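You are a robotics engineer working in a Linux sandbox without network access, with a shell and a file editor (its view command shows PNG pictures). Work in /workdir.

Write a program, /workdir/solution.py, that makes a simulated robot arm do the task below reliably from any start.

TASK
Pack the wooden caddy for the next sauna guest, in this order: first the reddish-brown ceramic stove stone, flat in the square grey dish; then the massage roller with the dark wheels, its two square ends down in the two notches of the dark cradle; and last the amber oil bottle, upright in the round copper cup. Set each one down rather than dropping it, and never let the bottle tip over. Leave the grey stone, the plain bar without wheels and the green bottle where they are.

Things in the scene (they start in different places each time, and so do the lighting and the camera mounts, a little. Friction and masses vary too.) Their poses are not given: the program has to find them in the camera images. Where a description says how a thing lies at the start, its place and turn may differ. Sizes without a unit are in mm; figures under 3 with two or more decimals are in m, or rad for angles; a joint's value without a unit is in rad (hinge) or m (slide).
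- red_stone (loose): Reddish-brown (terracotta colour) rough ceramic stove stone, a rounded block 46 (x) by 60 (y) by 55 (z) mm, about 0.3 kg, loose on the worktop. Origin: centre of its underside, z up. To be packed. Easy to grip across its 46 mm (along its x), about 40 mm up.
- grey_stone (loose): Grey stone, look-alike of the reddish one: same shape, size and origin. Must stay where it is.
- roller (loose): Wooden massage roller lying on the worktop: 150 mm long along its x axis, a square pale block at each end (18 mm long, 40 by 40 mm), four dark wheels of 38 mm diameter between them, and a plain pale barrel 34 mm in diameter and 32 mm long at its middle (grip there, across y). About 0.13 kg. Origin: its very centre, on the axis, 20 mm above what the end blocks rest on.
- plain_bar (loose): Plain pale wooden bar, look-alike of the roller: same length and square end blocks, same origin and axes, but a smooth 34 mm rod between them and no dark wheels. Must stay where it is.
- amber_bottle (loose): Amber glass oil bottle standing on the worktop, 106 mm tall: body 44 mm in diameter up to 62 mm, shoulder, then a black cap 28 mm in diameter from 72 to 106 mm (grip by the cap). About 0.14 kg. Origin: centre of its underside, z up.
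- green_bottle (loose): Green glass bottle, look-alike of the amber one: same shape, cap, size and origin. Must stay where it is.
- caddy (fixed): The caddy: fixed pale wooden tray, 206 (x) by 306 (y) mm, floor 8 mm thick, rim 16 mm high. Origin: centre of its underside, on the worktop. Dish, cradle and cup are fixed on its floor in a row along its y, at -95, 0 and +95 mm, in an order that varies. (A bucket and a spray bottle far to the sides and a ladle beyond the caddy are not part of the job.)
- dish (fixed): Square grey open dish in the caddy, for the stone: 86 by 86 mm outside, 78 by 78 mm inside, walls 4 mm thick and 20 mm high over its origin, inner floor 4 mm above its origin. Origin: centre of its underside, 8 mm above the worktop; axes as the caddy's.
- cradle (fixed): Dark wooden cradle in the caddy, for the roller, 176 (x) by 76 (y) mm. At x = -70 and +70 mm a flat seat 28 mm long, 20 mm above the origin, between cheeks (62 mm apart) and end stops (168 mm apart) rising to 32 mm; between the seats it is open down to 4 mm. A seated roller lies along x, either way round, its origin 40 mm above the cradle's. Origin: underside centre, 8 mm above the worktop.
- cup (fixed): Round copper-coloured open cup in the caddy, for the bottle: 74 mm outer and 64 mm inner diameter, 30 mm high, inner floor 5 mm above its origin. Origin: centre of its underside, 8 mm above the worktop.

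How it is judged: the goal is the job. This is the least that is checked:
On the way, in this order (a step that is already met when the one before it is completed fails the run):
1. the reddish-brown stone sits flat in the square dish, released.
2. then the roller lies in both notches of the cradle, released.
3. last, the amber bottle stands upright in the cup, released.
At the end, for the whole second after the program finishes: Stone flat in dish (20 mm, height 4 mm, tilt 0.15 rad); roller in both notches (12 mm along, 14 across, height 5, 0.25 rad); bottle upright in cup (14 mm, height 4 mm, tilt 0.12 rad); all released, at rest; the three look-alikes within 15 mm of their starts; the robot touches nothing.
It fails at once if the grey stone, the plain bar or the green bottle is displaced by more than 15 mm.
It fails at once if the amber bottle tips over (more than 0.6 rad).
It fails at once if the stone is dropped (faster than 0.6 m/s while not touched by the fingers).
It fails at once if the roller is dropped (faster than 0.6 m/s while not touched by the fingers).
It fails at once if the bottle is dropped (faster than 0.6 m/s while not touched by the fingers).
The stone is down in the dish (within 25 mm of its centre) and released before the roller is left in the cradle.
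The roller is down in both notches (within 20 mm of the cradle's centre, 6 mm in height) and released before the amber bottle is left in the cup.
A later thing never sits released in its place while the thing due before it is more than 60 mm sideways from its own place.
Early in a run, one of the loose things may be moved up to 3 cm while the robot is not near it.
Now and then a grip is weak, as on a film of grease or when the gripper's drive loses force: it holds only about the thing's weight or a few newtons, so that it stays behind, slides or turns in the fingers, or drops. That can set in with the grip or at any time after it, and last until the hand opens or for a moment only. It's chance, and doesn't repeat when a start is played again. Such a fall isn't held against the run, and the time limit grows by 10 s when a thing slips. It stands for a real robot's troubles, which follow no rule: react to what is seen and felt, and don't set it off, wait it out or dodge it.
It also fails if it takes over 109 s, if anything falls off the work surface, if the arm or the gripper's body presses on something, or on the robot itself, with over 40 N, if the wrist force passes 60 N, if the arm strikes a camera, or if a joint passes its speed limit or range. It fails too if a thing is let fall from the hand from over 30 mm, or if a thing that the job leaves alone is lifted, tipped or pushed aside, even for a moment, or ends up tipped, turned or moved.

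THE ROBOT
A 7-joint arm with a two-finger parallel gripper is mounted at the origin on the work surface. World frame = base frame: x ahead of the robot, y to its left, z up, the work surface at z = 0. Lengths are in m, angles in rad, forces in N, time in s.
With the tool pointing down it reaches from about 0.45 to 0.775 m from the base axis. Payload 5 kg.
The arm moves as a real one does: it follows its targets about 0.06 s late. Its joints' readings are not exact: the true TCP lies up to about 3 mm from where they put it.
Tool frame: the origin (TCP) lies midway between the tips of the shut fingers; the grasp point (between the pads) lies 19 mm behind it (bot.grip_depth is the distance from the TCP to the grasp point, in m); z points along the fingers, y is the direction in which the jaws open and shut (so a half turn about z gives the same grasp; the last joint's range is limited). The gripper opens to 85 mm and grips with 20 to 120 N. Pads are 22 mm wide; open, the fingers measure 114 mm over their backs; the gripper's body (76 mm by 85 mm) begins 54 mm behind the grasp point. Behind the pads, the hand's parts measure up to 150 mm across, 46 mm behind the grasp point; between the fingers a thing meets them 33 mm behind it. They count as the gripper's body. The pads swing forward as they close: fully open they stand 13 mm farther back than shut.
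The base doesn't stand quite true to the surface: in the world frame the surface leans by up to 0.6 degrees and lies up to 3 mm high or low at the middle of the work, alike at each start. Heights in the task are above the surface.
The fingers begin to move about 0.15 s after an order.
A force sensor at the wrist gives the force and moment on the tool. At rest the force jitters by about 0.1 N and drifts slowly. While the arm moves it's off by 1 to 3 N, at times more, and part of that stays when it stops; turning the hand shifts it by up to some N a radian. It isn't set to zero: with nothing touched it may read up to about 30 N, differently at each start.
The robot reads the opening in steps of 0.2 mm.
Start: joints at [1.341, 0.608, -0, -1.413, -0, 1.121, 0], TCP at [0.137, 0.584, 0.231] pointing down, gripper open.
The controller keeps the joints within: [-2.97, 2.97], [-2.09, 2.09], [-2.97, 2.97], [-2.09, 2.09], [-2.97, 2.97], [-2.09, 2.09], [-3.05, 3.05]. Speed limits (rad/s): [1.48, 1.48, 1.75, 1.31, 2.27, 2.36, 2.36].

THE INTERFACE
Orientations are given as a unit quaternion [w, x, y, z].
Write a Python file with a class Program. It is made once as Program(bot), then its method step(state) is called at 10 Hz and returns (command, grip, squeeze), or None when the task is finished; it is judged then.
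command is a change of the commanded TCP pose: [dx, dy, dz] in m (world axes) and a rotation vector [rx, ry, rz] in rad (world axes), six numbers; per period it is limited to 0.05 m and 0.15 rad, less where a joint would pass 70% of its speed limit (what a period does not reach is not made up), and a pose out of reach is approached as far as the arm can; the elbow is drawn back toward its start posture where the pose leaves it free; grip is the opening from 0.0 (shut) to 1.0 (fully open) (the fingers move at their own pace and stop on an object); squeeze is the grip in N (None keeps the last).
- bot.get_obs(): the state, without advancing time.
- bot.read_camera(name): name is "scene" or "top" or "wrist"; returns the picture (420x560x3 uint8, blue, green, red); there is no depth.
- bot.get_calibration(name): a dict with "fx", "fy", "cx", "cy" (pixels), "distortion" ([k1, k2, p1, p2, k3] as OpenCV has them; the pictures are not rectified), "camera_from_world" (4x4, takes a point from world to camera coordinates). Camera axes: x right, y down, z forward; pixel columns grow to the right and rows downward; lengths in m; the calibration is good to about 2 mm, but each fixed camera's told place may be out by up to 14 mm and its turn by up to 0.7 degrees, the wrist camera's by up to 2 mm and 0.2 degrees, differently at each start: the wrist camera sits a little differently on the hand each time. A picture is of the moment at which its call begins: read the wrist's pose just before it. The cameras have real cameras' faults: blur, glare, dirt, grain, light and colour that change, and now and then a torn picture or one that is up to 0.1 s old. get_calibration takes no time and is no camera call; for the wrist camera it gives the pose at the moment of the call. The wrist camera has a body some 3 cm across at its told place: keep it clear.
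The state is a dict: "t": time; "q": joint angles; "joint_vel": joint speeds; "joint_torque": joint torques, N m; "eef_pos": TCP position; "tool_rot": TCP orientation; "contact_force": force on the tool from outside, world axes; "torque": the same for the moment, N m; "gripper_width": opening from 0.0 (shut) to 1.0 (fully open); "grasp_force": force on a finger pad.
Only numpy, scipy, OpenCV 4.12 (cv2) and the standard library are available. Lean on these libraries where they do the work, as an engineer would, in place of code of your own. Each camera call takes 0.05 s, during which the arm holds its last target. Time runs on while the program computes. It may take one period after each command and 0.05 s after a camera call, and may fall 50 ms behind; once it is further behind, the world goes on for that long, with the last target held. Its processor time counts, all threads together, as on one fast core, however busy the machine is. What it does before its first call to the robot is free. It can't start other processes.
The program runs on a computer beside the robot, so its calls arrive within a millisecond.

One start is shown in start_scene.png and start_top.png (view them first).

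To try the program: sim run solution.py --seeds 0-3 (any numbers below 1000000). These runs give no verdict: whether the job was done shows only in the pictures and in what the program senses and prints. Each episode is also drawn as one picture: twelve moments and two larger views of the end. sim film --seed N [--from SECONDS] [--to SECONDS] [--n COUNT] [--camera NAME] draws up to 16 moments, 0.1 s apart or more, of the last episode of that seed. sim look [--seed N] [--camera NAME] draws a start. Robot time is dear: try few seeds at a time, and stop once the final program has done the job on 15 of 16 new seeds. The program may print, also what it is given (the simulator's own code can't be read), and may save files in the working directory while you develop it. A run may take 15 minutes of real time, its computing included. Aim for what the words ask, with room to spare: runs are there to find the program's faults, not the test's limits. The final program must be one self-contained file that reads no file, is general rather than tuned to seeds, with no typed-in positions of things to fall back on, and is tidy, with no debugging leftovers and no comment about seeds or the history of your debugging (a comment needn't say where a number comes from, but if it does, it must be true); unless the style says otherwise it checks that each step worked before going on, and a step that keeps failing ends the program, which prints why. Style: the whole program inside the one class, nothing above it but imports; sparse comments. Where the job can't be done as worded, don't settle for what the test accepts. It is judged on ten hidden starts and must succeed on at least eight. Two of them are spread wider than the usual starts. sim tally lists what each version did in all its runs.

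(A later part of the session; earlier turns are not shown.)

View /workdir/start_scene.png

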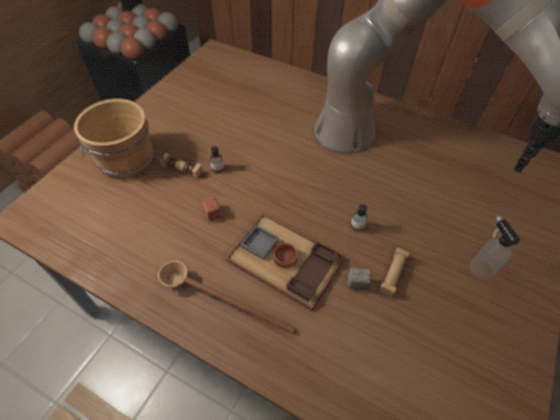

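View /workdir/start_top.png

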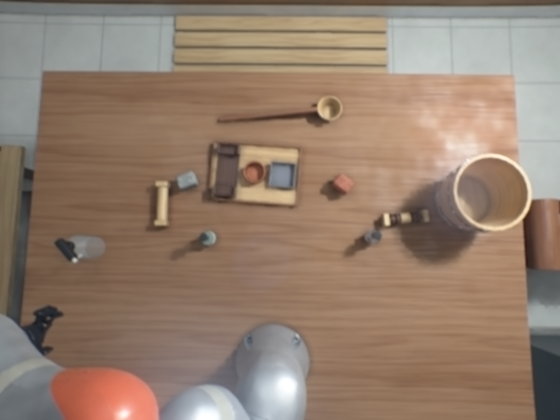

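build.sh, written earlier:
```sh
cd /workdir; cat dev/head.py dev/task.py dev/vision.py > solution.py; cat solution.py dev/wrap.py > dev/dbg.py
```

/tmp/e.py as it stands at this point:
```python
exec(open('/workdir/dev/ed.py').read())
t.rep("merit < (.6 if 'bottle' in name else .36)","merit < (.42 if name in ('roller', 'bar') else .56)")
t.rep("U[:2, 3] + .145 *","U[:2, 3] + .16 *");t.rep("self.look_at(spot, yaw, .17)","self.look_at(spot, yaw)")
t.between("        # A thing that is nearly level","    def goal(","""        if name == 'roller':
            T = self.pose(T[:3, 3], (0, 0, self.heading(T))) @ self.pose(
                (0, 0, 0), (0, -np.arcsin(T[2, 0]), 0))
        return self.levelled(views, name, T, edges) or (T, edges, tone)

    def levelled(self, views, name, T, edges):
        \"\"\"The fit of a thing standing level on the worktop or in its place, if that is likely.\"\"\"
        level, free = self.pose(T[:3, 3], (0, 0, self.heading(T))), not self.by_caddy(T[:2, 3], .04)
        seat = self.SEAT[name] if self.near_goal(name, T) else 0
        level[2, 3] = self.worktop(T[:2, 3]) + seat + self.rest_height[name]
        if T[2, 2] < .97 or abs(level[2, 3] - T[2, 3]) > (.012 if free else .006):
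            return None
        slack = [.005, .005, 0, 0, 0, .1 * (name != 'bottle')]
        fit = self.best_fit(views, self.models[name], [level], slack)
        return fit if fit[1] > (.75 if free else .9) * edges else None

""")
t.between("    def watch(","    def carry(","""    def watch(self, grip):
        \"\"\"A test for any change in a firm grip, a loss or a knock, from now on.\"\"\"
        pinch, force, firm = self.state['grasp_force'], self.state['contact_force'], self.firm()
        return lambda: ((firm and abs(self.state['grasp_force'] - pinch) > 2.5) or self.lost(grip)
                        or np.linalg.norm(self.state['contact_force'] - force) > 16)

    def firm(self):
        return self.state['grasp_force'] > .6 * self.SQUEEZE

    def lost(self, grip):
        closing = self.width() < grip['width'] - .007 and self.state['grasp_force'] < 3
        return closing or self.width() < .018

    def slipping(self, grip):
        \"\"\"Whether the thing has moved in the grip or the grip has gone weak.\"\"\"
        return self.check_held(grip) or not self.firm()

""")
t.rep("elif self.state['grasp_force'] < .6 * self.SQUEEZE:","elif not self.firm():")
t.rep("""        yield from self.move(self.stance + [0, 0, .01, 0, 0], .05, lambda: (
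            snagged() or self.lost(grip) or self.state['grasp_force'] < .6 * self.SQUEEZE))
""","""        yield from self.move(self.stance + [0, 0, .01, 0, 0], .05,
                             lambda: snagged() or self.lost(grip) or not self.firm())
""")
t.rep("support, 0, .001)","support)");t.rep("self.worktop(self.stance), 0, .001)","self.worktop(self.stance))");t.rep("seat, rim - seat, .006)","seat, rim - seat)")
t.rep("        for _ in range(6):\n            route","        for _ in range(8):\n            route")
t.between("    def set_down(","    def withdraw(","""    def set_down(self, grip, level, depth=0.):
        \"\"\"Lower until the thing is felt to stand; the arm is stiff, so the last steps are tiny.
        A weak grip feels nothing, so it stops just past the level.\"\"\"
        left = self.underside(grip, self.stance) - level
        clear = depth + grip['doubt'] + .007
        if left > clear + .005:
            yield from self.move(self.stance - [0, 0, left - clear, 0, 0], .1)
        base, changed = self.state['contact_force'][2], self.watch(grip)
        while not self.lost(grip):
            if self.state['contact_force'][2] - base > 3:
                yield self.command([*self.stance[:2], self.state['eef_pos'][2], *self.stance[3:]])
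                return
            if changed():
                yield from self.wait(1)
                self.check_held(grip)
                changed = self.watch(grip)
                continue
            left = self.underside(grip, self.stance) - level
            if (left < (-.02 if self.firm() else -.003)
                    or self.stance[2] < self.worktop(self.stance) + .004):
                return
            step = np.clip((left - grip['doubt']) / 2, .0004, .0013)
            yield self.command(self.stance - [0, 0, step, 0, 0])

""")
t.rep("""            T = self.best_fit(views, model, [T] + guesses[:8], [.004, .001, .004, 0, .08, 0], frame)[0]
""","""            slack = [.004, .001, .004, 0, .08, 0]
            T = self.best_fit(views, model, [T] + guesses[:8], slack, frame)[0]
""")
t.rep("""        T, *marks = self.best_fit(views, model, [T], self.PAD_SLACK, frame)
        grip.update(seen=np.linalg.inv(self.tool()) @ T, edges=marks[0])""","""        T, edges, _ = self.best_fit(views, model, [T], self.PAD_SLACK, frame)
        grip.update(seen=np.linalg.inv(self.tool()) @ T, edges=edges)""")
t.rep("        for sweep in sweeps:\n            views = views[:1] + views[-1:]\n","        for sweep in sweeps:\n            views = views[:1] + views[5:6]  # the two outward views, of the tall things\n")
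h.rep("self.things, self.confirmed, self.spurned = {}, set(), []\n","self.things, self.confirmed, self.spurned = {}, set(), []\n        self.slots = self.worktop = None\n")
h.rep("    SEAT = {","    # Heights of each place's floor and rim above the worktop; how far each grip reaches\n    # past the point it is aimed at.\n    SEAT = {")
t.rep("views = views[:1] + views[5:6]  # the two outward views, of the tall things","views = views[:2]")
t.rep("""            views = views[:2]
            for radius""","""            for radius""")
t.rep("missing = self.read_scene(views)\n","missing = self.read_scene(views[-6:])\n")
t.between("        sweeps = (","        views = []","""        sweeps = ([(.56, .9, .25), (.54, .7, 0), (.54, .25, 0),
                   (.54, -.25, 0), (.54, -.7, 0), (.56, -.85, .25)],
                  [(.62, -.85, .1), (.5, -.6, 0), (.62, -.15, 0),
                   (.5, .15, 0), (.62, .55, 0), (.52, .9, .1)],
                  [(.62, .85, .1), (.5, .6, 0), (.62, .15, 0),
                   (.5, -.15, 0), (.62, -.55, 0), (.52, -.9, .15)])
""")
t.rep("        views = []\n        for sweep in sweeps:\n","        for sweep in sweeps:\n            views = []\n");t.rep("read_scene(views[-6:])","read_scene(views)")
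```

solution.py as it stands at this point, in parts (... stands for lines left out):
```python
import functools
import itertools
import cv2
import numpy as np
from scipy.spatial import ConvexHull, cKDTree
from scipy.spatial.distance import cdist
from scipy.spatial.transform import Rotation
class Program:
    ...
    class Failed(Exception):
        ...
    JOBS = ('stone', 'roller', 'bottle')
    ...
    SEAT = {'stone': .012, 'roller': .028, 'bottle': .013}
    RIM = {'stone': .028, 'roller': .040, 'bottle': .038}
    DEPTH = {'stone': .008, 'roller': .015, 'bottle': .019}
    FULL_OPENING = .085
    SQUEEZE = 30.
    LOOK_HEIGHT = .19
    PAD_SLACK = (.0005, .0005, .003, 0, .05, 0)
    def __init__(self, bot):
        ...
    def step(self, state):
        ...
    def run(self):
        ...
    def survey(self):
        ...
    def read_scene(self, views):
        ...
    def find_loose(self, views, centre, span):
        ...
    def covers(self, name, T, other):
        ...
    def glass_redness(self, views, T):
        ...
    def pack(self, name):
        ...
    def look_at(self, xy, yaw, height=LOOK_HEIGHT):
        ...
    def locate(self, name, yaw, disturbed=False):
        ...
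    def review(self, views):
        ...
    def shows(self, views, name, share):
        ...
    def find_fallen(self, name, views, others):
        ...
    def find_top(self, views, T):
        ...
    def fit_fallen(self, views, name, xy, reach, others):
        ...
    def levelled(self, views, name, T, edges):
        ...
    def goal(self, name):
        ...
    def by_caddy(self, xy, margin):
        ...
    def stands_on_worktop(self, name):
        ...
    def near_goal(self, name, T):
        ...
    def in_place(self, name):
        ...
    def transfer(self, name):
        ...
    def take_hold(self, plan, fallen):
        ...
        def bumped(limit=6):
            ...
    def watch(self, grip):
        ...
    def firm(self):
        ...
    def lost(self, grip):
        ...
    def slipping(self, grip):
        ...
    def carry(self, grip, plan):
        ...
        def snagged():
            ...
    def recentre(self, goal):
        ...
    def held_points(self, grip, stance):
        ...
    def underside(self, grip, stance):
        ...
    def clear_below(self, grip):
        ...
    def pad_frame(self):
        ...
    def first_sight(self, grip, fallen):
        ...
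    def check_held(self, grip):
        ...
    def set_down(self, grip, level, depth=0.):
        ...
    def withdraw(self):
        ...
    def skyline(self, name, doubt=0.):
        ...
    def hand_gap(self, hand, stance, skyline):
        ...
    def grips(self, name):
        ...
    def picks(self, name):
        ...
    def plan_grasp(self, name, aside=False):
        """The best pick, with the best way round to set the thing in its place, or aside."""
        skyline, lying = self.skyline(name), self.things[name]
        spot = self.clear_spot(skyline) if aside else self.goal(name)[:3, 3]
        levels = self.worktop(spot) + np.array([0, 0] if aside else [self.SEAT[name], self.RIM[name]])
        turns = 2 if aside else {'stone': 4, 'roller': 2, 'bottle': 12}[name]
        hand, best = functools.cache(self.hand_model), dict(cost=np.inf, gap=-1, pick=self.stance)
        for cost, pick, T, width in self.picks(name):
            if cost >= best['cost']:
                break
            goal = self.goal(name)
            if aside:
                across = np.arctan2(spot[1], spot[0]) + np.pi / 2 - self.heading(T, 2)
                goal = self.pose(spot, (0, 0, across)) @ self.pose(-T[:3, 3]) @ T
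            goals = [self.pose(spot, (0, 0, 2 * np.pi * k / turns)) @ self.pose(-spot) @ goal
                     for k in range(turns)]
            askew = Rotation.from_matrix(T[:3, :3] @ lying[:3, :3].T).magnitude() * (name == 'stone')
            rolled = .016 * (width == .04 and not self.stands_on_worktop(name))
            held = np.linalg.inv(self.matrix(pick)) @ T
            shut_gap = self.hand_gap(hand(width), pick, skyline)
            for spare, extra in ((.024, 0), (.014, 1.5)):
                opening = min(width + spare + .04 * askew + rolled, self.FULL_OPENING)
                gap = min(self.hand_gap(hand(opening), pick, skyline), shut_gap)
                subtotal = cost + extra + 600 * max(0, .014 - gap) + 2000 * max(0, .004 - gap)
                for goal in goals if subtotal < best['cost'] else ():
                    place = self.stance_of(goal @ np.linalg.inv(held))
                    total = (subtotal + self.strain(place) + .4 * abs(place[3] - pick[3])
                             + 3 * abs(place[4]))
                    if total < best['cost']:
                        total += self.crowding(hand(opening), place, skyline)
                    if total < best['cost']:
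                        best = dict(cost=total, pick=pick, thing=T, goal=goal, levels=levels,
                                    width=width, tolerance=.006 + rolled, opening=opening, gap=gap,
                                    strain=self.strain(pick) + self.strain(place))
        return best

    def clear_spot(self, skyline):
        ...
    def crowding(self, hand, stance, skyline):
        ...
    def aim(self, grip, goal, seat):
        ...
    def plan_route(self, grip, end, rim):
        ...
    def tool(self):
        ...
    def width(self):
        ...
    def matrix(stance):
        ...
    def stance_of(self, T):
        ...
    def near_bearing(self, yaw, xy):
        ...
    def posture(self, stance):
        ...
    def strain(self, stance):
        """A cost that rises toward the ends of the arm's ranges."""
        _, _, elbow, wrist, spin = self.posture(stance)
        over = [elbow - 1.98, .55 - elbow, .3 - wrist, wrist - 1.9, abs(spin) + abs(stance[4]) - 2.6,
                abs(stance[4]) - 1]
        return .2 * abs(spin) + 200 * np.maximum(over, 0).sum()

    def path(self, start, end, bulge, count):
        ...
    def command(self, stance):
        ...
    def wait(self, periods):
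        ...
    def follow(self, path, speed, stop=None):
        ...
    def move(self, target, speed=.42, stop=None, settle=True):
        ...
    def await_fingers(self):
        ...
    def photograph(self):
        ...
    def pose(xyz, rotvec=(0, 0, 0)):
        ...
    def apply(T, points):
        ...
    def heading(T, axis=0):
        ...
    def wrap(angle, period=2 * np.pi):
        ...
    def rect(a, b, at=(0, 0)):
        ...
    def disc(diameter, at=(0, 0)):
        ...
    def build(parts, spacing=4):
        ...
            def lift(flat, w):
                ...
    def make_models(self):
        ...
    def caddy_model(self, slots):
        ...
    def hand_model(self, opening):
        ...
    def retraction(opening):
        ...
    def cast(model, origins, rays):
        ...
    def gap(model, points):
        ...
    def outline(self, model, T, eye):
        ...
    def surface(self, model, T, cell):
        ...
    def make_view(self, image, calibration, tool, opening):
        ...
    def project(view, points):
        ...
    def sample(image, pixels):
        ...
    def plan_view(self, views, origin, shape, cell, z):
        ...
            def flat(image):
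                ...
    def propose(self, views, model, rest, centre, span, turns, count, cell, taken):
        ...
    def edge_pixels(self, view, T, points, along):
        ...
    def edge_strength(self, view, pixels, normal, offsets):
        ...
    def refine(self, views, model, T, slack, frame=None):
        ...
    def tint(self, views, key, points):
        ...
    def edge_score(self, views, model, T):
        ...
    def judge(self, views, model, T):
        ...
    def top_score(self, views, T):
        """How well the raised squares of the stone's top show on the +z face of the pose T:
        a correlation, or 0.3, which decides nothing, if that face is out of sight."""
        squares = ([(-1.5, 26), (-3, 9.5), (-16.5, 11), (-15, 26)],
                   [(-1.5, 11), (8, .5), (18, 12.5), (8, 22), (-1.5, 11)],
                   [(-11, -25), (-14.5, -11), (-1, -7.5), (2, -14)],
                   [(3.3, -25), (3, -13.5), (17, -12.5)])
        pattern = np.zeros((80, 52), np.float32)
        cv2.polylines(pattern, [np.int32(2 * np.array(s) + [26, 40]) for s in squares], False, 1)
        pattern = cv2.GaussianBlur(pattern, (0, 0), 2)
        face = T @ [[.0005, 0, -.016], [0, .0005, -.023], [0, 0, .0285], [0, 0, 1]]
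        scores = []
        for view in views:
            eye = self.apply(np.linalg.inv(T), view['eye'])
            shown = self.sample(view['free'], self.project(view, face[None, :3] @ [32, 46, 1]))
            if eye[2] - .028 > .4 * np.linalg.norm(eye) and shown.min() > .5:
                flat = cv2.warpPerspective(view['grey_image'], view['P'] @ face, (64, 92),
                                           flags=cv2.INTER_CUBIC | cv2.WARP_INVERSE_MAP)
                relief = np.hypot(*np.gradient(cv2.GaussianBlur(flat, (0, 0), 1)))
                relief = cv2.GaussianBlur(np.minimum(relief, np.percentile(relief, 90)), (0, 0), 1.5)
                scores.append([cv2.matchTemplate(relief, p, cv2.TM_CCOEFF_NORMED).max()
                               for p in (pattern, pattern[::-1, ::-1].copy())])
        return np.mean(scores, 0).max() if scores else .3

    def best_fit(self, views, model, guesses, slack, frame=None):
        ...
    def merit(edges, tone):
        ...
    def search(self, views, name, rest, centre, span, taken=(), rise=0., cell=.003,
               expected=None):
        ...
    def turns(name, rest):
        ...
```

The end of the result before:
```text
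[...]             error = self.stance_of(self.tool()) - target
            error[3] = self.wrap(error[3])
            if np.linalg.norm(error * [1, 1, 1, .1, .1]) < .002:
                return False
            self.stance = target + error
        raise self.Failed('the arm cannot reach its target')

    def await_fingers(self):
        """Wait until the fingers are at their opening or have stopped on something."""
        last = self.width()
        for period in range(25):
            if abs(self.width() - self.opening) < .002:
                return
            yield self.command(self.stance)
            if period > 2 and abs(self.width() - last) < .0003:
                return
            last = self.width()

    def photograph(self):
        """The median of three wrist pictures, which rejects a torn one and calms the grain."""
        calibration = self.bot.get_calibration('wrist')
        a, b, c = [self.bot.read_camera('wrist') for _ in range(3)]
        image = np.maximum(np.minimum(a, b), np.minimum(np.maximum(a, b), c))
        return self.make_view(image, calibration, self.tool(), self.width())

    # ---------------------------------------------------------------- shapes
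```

```bash
cd /workdir; cat > /tmp/e.py <<'E'
exec(open('/workdir/dev/ed.py').read())
t.rep("        levels = self.worktop(spot) + np.array([0, 0] if aside else [self.SEAT[name], self.RIM[name]])\n","        levels = self.worktop(spot) + np.array([self.SEAT[name], self.RIM[name]]) * (not aside)\n")
t.rep("            askew = Rotation.from_matrix(T[:3, :3] @ lying[:3, :3].T).magnitude() * (name == 'stone')\n","            askew = Rotation.from_matrix(T[:3, :3] @ lying[:3, :3].T).magnitude()\n            askew *= name == 'stone'\n")
t.rep("wrist - 1.9, abs(spin) + abs(stance[4]) - 2.6,\n                abs(stance[4]) - 1]","wrist - 1.9,\n                abs(spin) + abs(stance[4]) - 2.6, abs(stance[4]) - 1]")
v.rep("                relief = cv2.GaussianBlur(np.minimum(relief, np.percentile(relief, 90)), (0, 0), 1.5)\n","                relief = np.minimum(relief, np.percentile(relief, 90))\n                relief = cv2.GaussianBlur(relief, (0, 0), 1.5)\n")
E
python3 /tmp/e.py; sh dev/build.sh; wc -l solution.py; sim run solution.py --seeds 200-215 2>&1 | tee final1.log | grep -v printed
```

```text
1247 solution.py
seed 200: ran (54.18 s, 2.83 s of it while the program computed)
  peaks (forces smoothed over 0.04 s; joint_speed as a share of its limit): {'wrist_N': 12.84, 'joint_speed': 0.54}
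    Stone, roller and amber bottle are packed.
seed 201: ran (55.59 s, 4.04 s of it while the program computed)
  peaks (forces smoothed over 0.04 s; joint_speed as a share of its limit): {'wrist_N': 11.87, 'joint_speed': 0.56}
    Stone, roller and amber bottle are packed.
seed 202: ran (63.14 s, 3.44 s of it while the program computed)
  peaks (forces smoothed over 0.04 s; joint_speed as a share of its limit): {'wrist_N': 12.67, 'joint_speed': 0.54}
    33.3 s: the roller slipped and was put down
    Stone, roller and amber bottle are packed.
seed 203: ran (53.92 s, 3.67 s of it while the program computed)
  peaks (forces smoothed over 0.04 s; joint_speed as a share of its limit): {'wrist_N': 7.84, 'joint_speed': 0.5}
    Stone, roller and amber bottle are packed.
seed 204: ran (59.63 s, 2.98 s of it while the program computed)
  peaks (forces smoothed over 0.04 s; joint_speed as a share of its limit): {'wrist_N': 7.14, 'joint_speed': 0.47}
    30.4 s: the roller slipped and was put back
    Stone, roller and amber bottle are packed.
seed 205: ran (54.27 s, 3.52 s of it while the program computed)
  peaks (forces smoothed over 0.04 s; joint_speed as a share of its limit): {'wrist_N': 18.89, 'joint_speed': 0.56}
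    Stone, roller and amber bottle are packed.
seed 206: ran (53.37 s, 2.47 s of it while the program computed)
  peaks (forces smoothed over 0.04 s; joint_speed as a share of its limit): {'wrist_N': 14.27, 'joint_speed': 0.52}
    Stone, roller and amber bottle are packed.
seed 207: ran (61.83 s, 3.27 s of it while the program computed)
  peaks (forces smoothed over 0.04 s; joint_speed as a share of its limit): {'wrist_N': 9.87, 'joint_speed': 0.53}
    45.8 s: the bottle slipped and was put back
    Stone, roller and amber bottle are packed.
seed 208: ran (53.69 s, 4.34 s of it while the program computed)
  peaks (forces smoothed over 0.04 s; joint_speed as a share of its limit): {'wrist_N': 16.24, 'joint_speed': 0.43}
    Stone, roller and amber bottle are packed.
seed 209: ran (52.41 s, 2.36 s of it while the program computed)
  peaks (forces smoothed over 0.04 s; joint_speed as a share of its limit): {'wrist_N': 9.22, 'joint_speed': 0.56}
    Stone, roller and amber bottle are packed.
seed 210: ran (52.84 s, 2.39 s of it while the program computed)
  peaks (forces smoothed over 0.04 s; joint_speed as a share of its limit): {'wrist_N': 7.04, 'joint_speed': 0.54}
    Stone, roller and amber bottle are packed.
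seed 211: ran (53.79 s, 3.04 s of it while the program computed)
  peaks (forces smoothed over 0.04 s; joint_speed as a share of its limit): {'wrist_N': 14.87, 'joint_speed': 0.47}
    Stone, roller and amber bottle are packed.
seed 212: ran (54.99 s, 2.84 s of it while the program computed)
  peaks (forces smoothed over 0.04 s; joint_speed as a share of its limit): {'wrist_N': 22.14, 'joint_speed': 0.56}
    Stone, roller and amber bottle are packed.
seed 213: ran (52.93 s, 3.08 s of it while the program computed)
  peaks (forces smoothed over 0.04 s; joint_speed as a share of its limit): {'wrist_N': 15.61, 'joint_speed': 0.54}
    Stone, roller and amber bottle are packed.
seed 214: ran (59.09 s, 3.74 s of it while the program computed)
  peaks (forces smoothed over 0.04 s; joint_speed as a share of its limit): {'wrist_N': 6.6, 'joint_speed': 0.56}
    Stone, roller and amber bottle are packed.
seed 215: ran (60.6 s, 3.45 s of it while the program computed)
  peaks (forces smoothed over 0.04 s; joint_speed as a share of its limit): {'wrist_N': 10.86, 'joint_speed': 0.55}
    45.0 s: the bottle slipped and was put back
    Stone, roller and amber bottle are packed.
seed 200 drawn, picture: /workdir/pics/film_57_200.png
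seed 201 drawn, picture: /workdir/pics/film_57_201.png
seed 202 drawn, picture: /workdir/pics/film_57_202.png
seed 203 drawn, picture: /workdir/pics/film_57_203.png
seed 204 drawn, picture: /workdir/pics/film_57_204.png
seed 205 drawn, picture: /workdir/pics/film_57_205.png
seed 206 drawn, picture: /workdir/pics/film_57_206.png
seed 207 drawn, picture: /workdir/pics/film_57_207.png
seed 208 drawn, picture: /workdir/pics/film_57_208.png
seed 209 drawn, picture: /workdir/pics/film_57_209.png
seed 210 drawn, picture: /workdir/pics/film_57_210.png
seed 211 drawn, picture: /workdir/pics/film_57_211.png
seed 212 drawn, picture: /workdir/pics/film_57_212.png
seed 213 drawn, picture: /workdir/pics/film_57_213.png
seed 214 drawn, picture: /workdir/pics/film_57_214.png
seed 215 drawn, picture: /workdir/pics/film_57_215.png
16 run
```

View /workdir/pics/film_57_200.png

```bash
cd /workdir; sim tally | tail -30; grep -n -i -E "seed|debug|imwrite|open\(|dbg|TODO" solution.py; grep -n "print(" solution.py; grep -n "#" solution.py | head -80; python3 -c "
import cv2;print(cv2.imread('pics/film_57_200.png').shape)"; head -20 solution.py
```

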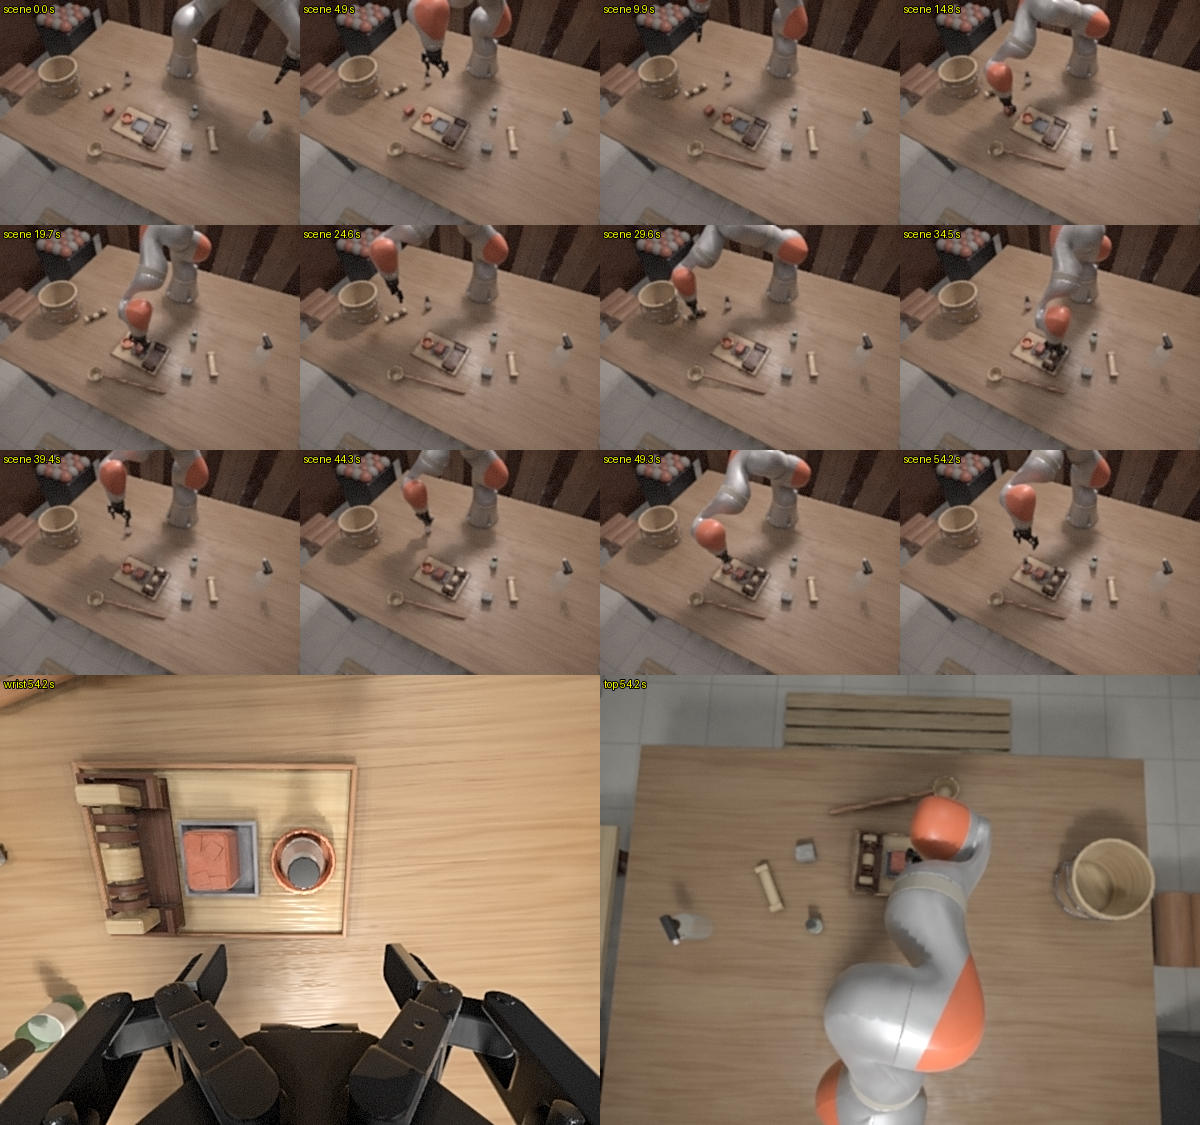

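```text
version 1, dev/c0.py: 1 runs, on seeds 1; peak wrist force 0 N, highest fall 0 mm, largest shift of a thing to be left alone 0 mm
version 2, dev/c1.py: 6 runs, on seeds 1-6; peak wrist force 3 N, highest fall 0 mm, largest shift of a thing to be left alone 0 mm
version 3, dev/dbg.py: 2 runs, on seeds 1-2; peak wrist force 61 N, highest fall 0 mm, largest shift of a thing to be left alone 0 mm
version 4, dev/dbg.py: 6 runs, on seeds 2,13,15,31-32,37; peak wrist force 24 N, highest fall 0 mm, largest shift of a thing to be left alone 0 mm
version 5, dev/dbg.py: 4 runs, on seeds 6,23,28,31; peak wrist force 14 N, highest fall 0 mm, largest shift of a thing to be left alone 0 mm
version 6, dev/dbg_drop.py: 2 runs, on seeds 3-4; peak wrist force 39 N, highest fall 33 mm, largest shift of a thing to be left alone 0 mm
version 7, dev/dbg_drop.py: 4 runs, on seeds 4-5,7-8; peak wrist force 58 N, highest fall 39 mm, largest shift of a thing to be left alone 0 mm
version 8, dev/dbg_drop.py: 4 runs, on seeds 4-5,7-8; peak wrist force 50 N, highest fall 61 mm, largest shift of a thing to be left alone 0 mm
version 9, dev/dbg.py: 12 runs, on seeds 100-111; peak wrist force 21 N, highest fall 0 mm, largest shift of a thing to be left alone 0 mm
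version 10, solution.py as it stands: 16 runs, on seeds 200-215; peak wrist force 22 N, highest fall 0 mm, largest shift of a thing to be left alone 0 mm
48:            print(f'Stopped at {state["t"]:.1f} s: {reason}')
60:        print('Stone, roller and amber bottle are packed.')
169:                print(f'{self.state["t"]:.1f} s: the {name} {trouble}')
22:    # Heights of each place's floor and rim above the worktop; how far each grip reaches
23:    # past the point it is aimed at.
51:    # ---------------------------------------------------------------- the job
178:    # ---------------------------------------------------------------- looking
278:            # Upside down, it takes two quarter turns; for the first a side stands in as the top.
347:    # ---------------------------------------------------------------- handling
390:        # A fallen thing may be wedged: close on it by steps, giving way to the side.
560:    # ---------------------------------------------------------------- planning
631:            # The camera is best kept away from the tall things at the sides.
731:                # The ladle is somewhere beyond everything else.
747:    # ---------------------------------------------------------------- the arm
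856:    # ---------------------------------------------------------------- shapes
998:    # ---------------------------------------------------------------- vision
1017:        # Colours are taken relative to the worktop around them.
1030:        # Each channel's gradients count against that channel's own grain.
(1125, 1200, 3)
import functools
import itertools

import cv2
import numpy as np
from scipy.spatial import ConvexHull, cKDTree
from scipy.spatial.distance import cdist
from scipy.spatial.transform import Rotation


class Program:
    """Packs the stone, the roller and the amber bottle into the caddy.

    Things are found by fitting their known shapes to the wrist camera's pictures.
    A stance is a tool pose written as (x, y, z, yaw, pitch about the jaws' axis).
    """

    class Failed(Exception):
        pass
```

```bash
cd /workdir; python3 -c "
import cv2,numpy as np
for k in range(2):
    t=[]
    for s in range(200+8*k,208+8*k):
        im=cv2.imread(f'pics/film_57_{s}.png')
        a=im[675:,:600].copy(); b=im[675:,600:]
        c=cv2.resize(np.hstack([a,b]),None,fx=.75,fy=.75,interpolation=cv2.INTER_AREA)
        cv2.putText(c,str(s),(10,50),0,1,(0,0,255),2); t.append(c)
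    cv2.imwrite(f'pics/ends{k}.png',np.vstack([np.hstack(t[i:i+2]) for i in range(0,8,2)]))
"; grep -v "^$" final1.log | cut -c1-220 | head -70
```

View /workdir/pics/ends0.png

View /workdir/pics/ends1.png

```text
seed 200: ran (54.18 s, 2.83 s of it while the program computed)
  peaks (forces smoothed over 0.04 s; joint_speed as a share of its limit): {'wrist_N': 12.84, 'joint_speed': 0.54}
  printed:
    Stone, roller and amber bottle are packed.
seed 201: ran (55.59 s, 4.04 s of it while the program computed)
  peaks (forces smoothed over 0.04 s; joint_speed as a share of its limit): {'wrist_N': 11.87, 'joint_speed': 0.56}
  printed:
    Stone, roller and amber bottle are packed.
seed 202: ran (63.14 s, 3.44 s of it while the program computed)
  peaks (forces smoothed over 0.04 s; joint_speed as a share of its limit): {'wrist_N': 12.67, 'joint_speed': 0.54}
  printed:
    33.3 s: the roller slipped and was put down
    Stone, roller and amber bottle are packed.
seed 203: ran (53.92 s, 3.67 s of it while the program computed)
  peaks (forces smoothed over 0.04 s; joint_speed as a share of its limit): {'wrist_N': 7.84, 'joint_speed': 0.5}
  printed:
    Stone, roller and amber bottle are packed.
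seed 204: ran (59.63 s, 2.98 s of it while the program computed)
  peaks (forces smoothed over 0.04 s; joint_speed as a share of its limit): {'wrist_N': 7.14, 'joint_speed': 0.47}
  printed:
    30.4 s: the roller slipped and was put back
    Stone, roller and amber bottle are packed.
seed 205: ran (54.27 s, 3.52 s of it while the program computed)
  peaks (forces smoothed over 0.04 s; joint_speed as a share of its limit): {'wrist_N': 18.89, 'joint_speed': 0.56}
  printed:
    Stone, roller and amber bottle are packed.
seed 206: ran (53.37 s, 2.47 s of it while the program computed)
  peaks (forces smoothed over 0.04 s; joint_speed as a share of its limit): {'wrist_N': 14.27, 'joint_speed': 0.52}
  printed:
    Stone, roller and amber bottle are packed.
seed 207: ran (61.83 s, 3.27 s of it while the program computed)
  peaks (forces smoothed over 0.04 s; joint_speed as a share of its limit): {'wrist_N': 9.87, 'joint_speed': 0.53}
  printed:
    45.8 s: the bottle slipped and was put back
    Stone, roller and amber bottle are packed.
seed 208: ran (53.69 s, 4.34 s of it while the program computed)
  peaks (forces smoothed over 0.04 s; joint_speed as a share of its limit): {'wrist_N': 16.24, 'joint_speed': 0.43}
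  printed:
    Stone, roller and amber bottle are packed.
seed 209: ran (52.41 s, 2.36 s of it while the program computed)
  peaks (forces smoothed over 0.04 s; joint_speed as a share of its limit): {'wrist_N': 9.22, 'joint_speed': 0.56}
  printed:
    Stone, roller and amber bottle are packed.
seed 210: ran (52.84 s, 2.39 s of it while the program computed)
  peaks (forces smoothed over 0.04 s; joint_speed as a share of its limit): {'wrist_N': 7.04, 'joint_speed': 0.54}
  printed:
    Stone, roller and amber bottle are packed.
seed 211: ran (53.79 s, 3.04 s of it while the program computed)
  peaks (forces smoothed over 0.04 s; joint_speed as a share of its limit): {'wrist_N': 14.87, 'joint_speed': 0.47}
  printed:
    Stone, roller and amber bottle are packed.
seed 212: ran (54.99 s, 2.84 s of it while the program computed)
  peaks (forces smoothed over 0.04 s; joint_speed as a share of its limit): {'wrist_N': 22.14, 'joint_speed': 0.56}
  printed:
    Stone, roller and amber bottle are packed.
seed 213: ran (52.93 s, 3.08 s of it while the program computed)
  peaks (forces smoothed over 0.04 s; joint_speed as a share of its limit): {'wrist_N': 15.61, 'joint_speed': 0.54}
  printed:
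    Stone, roller and amber bottle are packed.
seed 214: ran (59.09 s, 3.74 s of it while the program computed)
  peaks (forces smoothed over 0.04 s; joint_speed as a share of its limit): {'wrist_N': 6.6, 'joint_speed': 0.56}
  printed:
    Stone, roller and amber bottle are packed.
seed 215: ran (60.6 s, 3.45 s of it while the program computed)
  peaks (forces smoothed over 0.04 s; joint_speed as a share of its limit): {'wrist_N': 10.86, 'joint_speed': 0.55}
  printed:
    45.0 s: the bottle slipped and was put back
    Stone, roller and amber bottle are packed.
seed 200 drawn, picture: /workdir/pics/film_57_200.png
seed 201 drawn, picture: /workdir/pics/film_57_201.png
```

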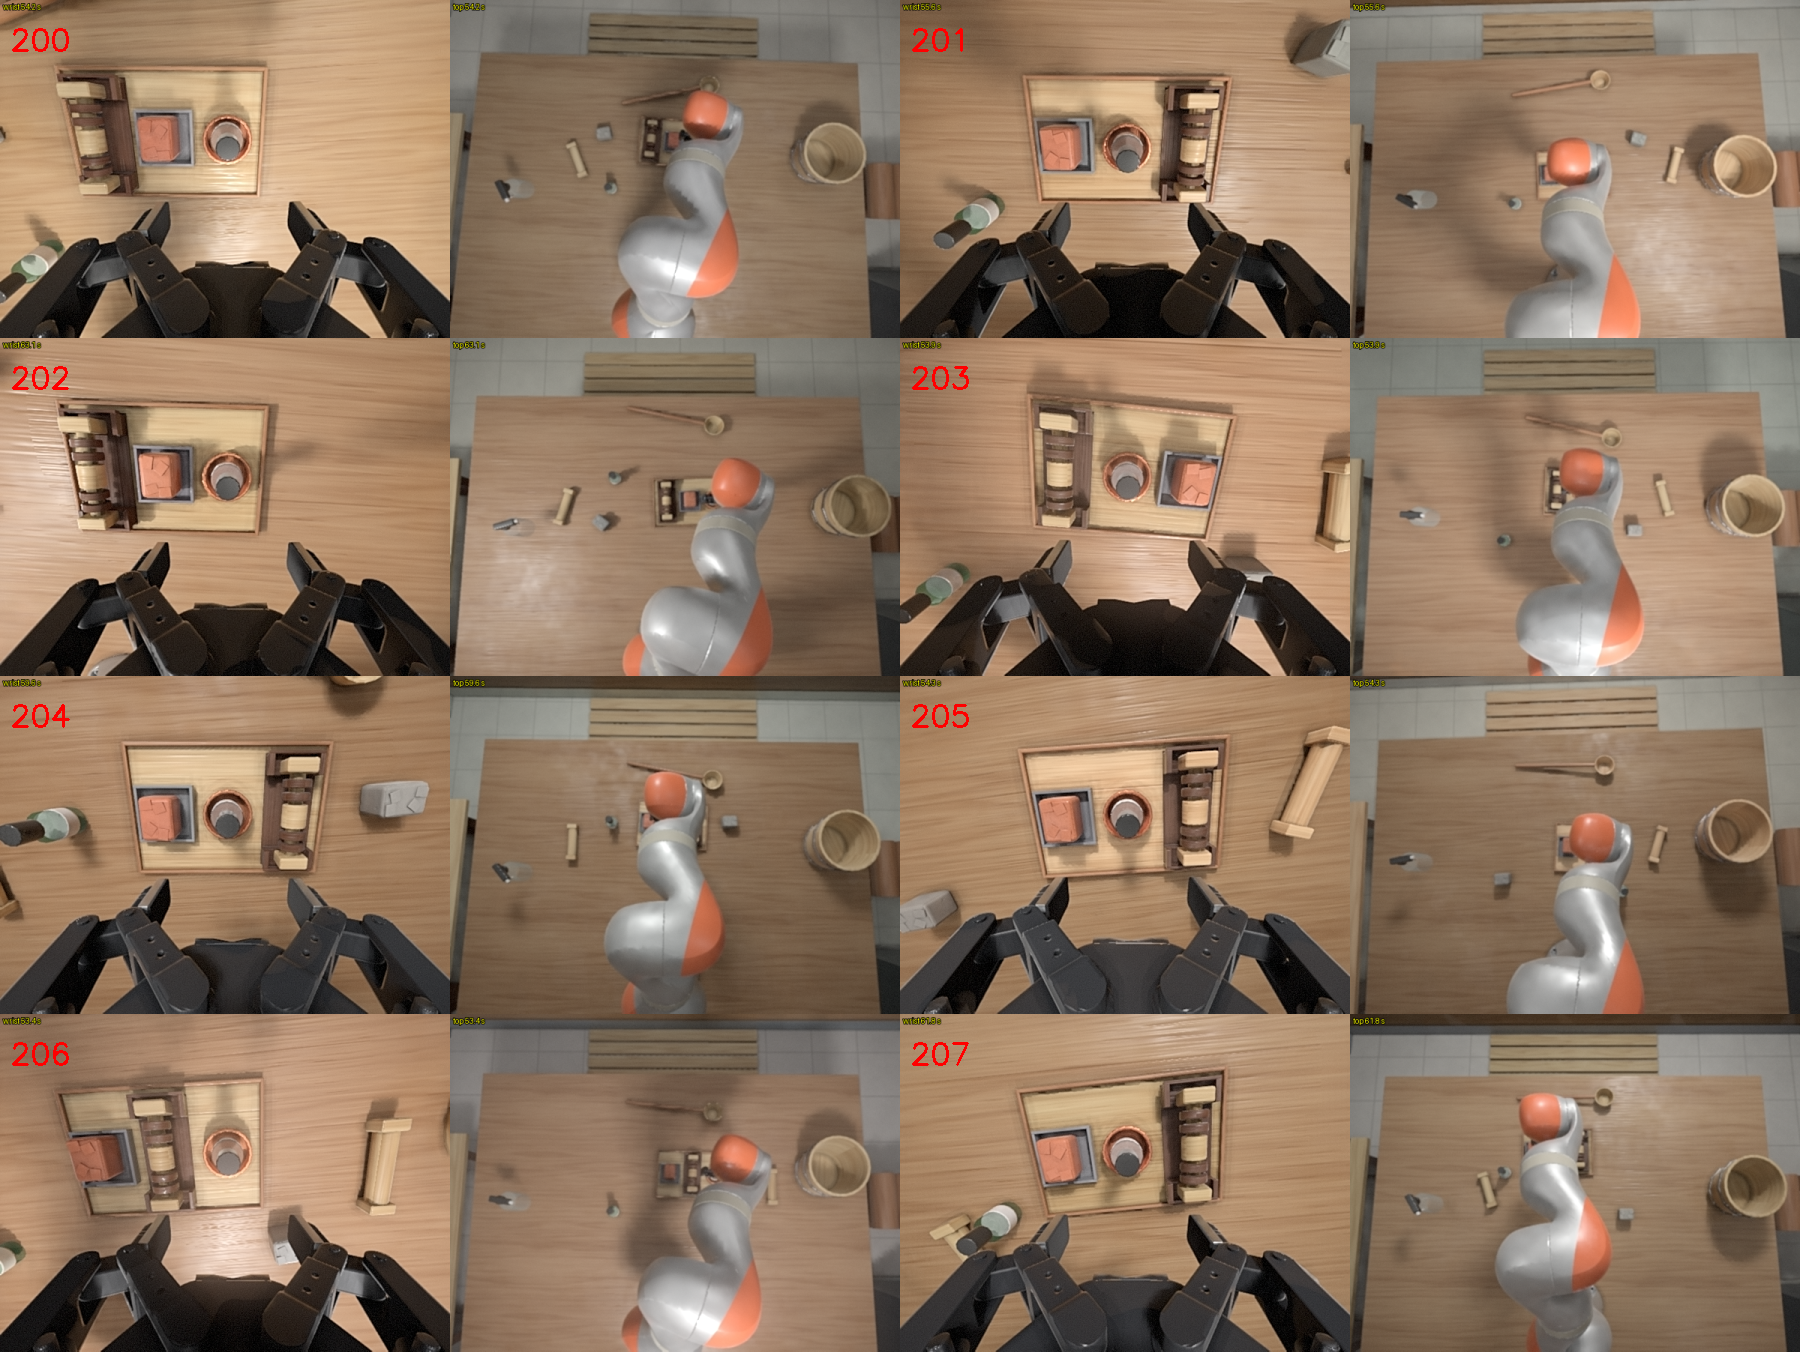

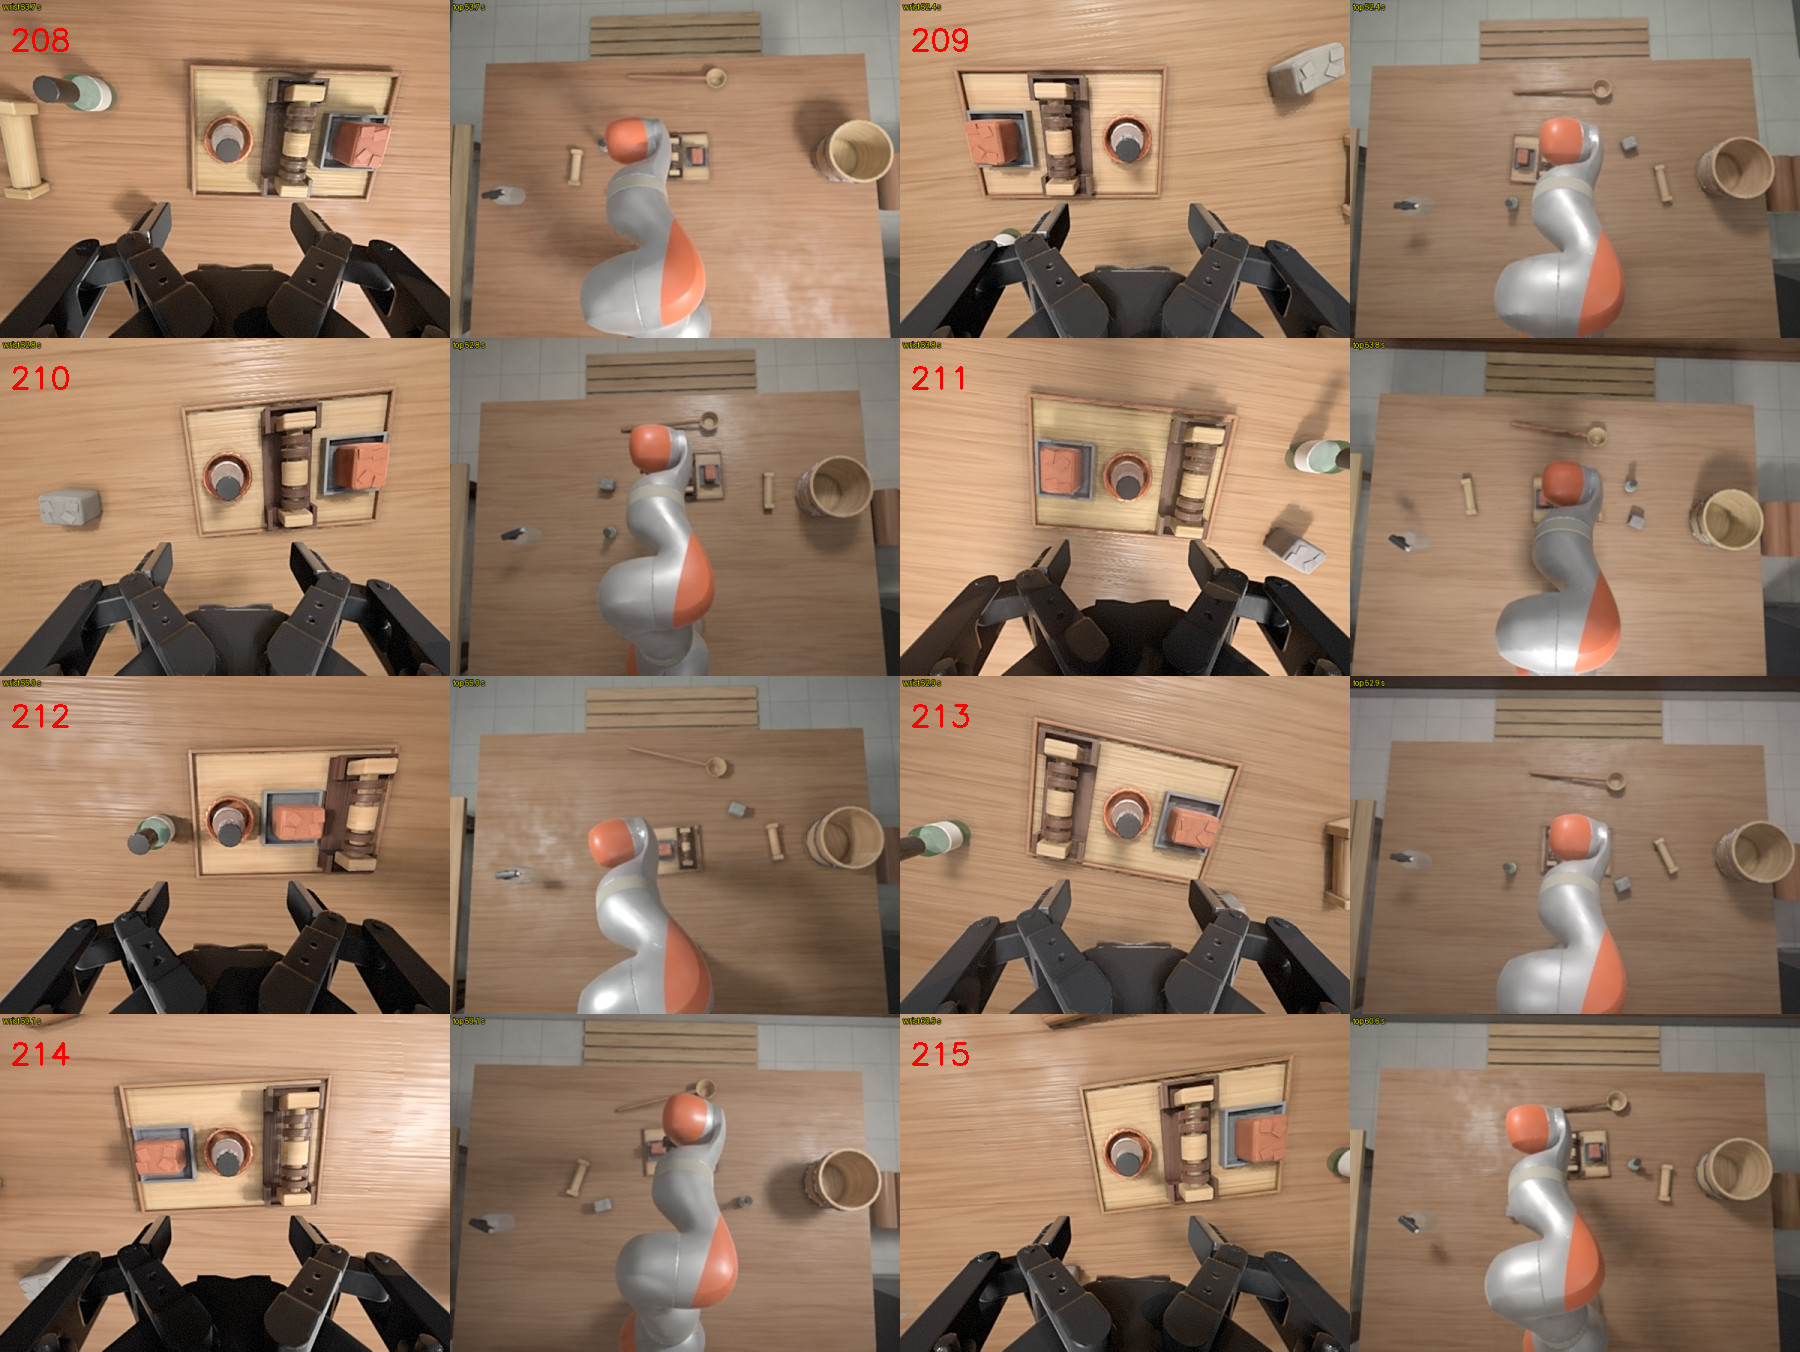

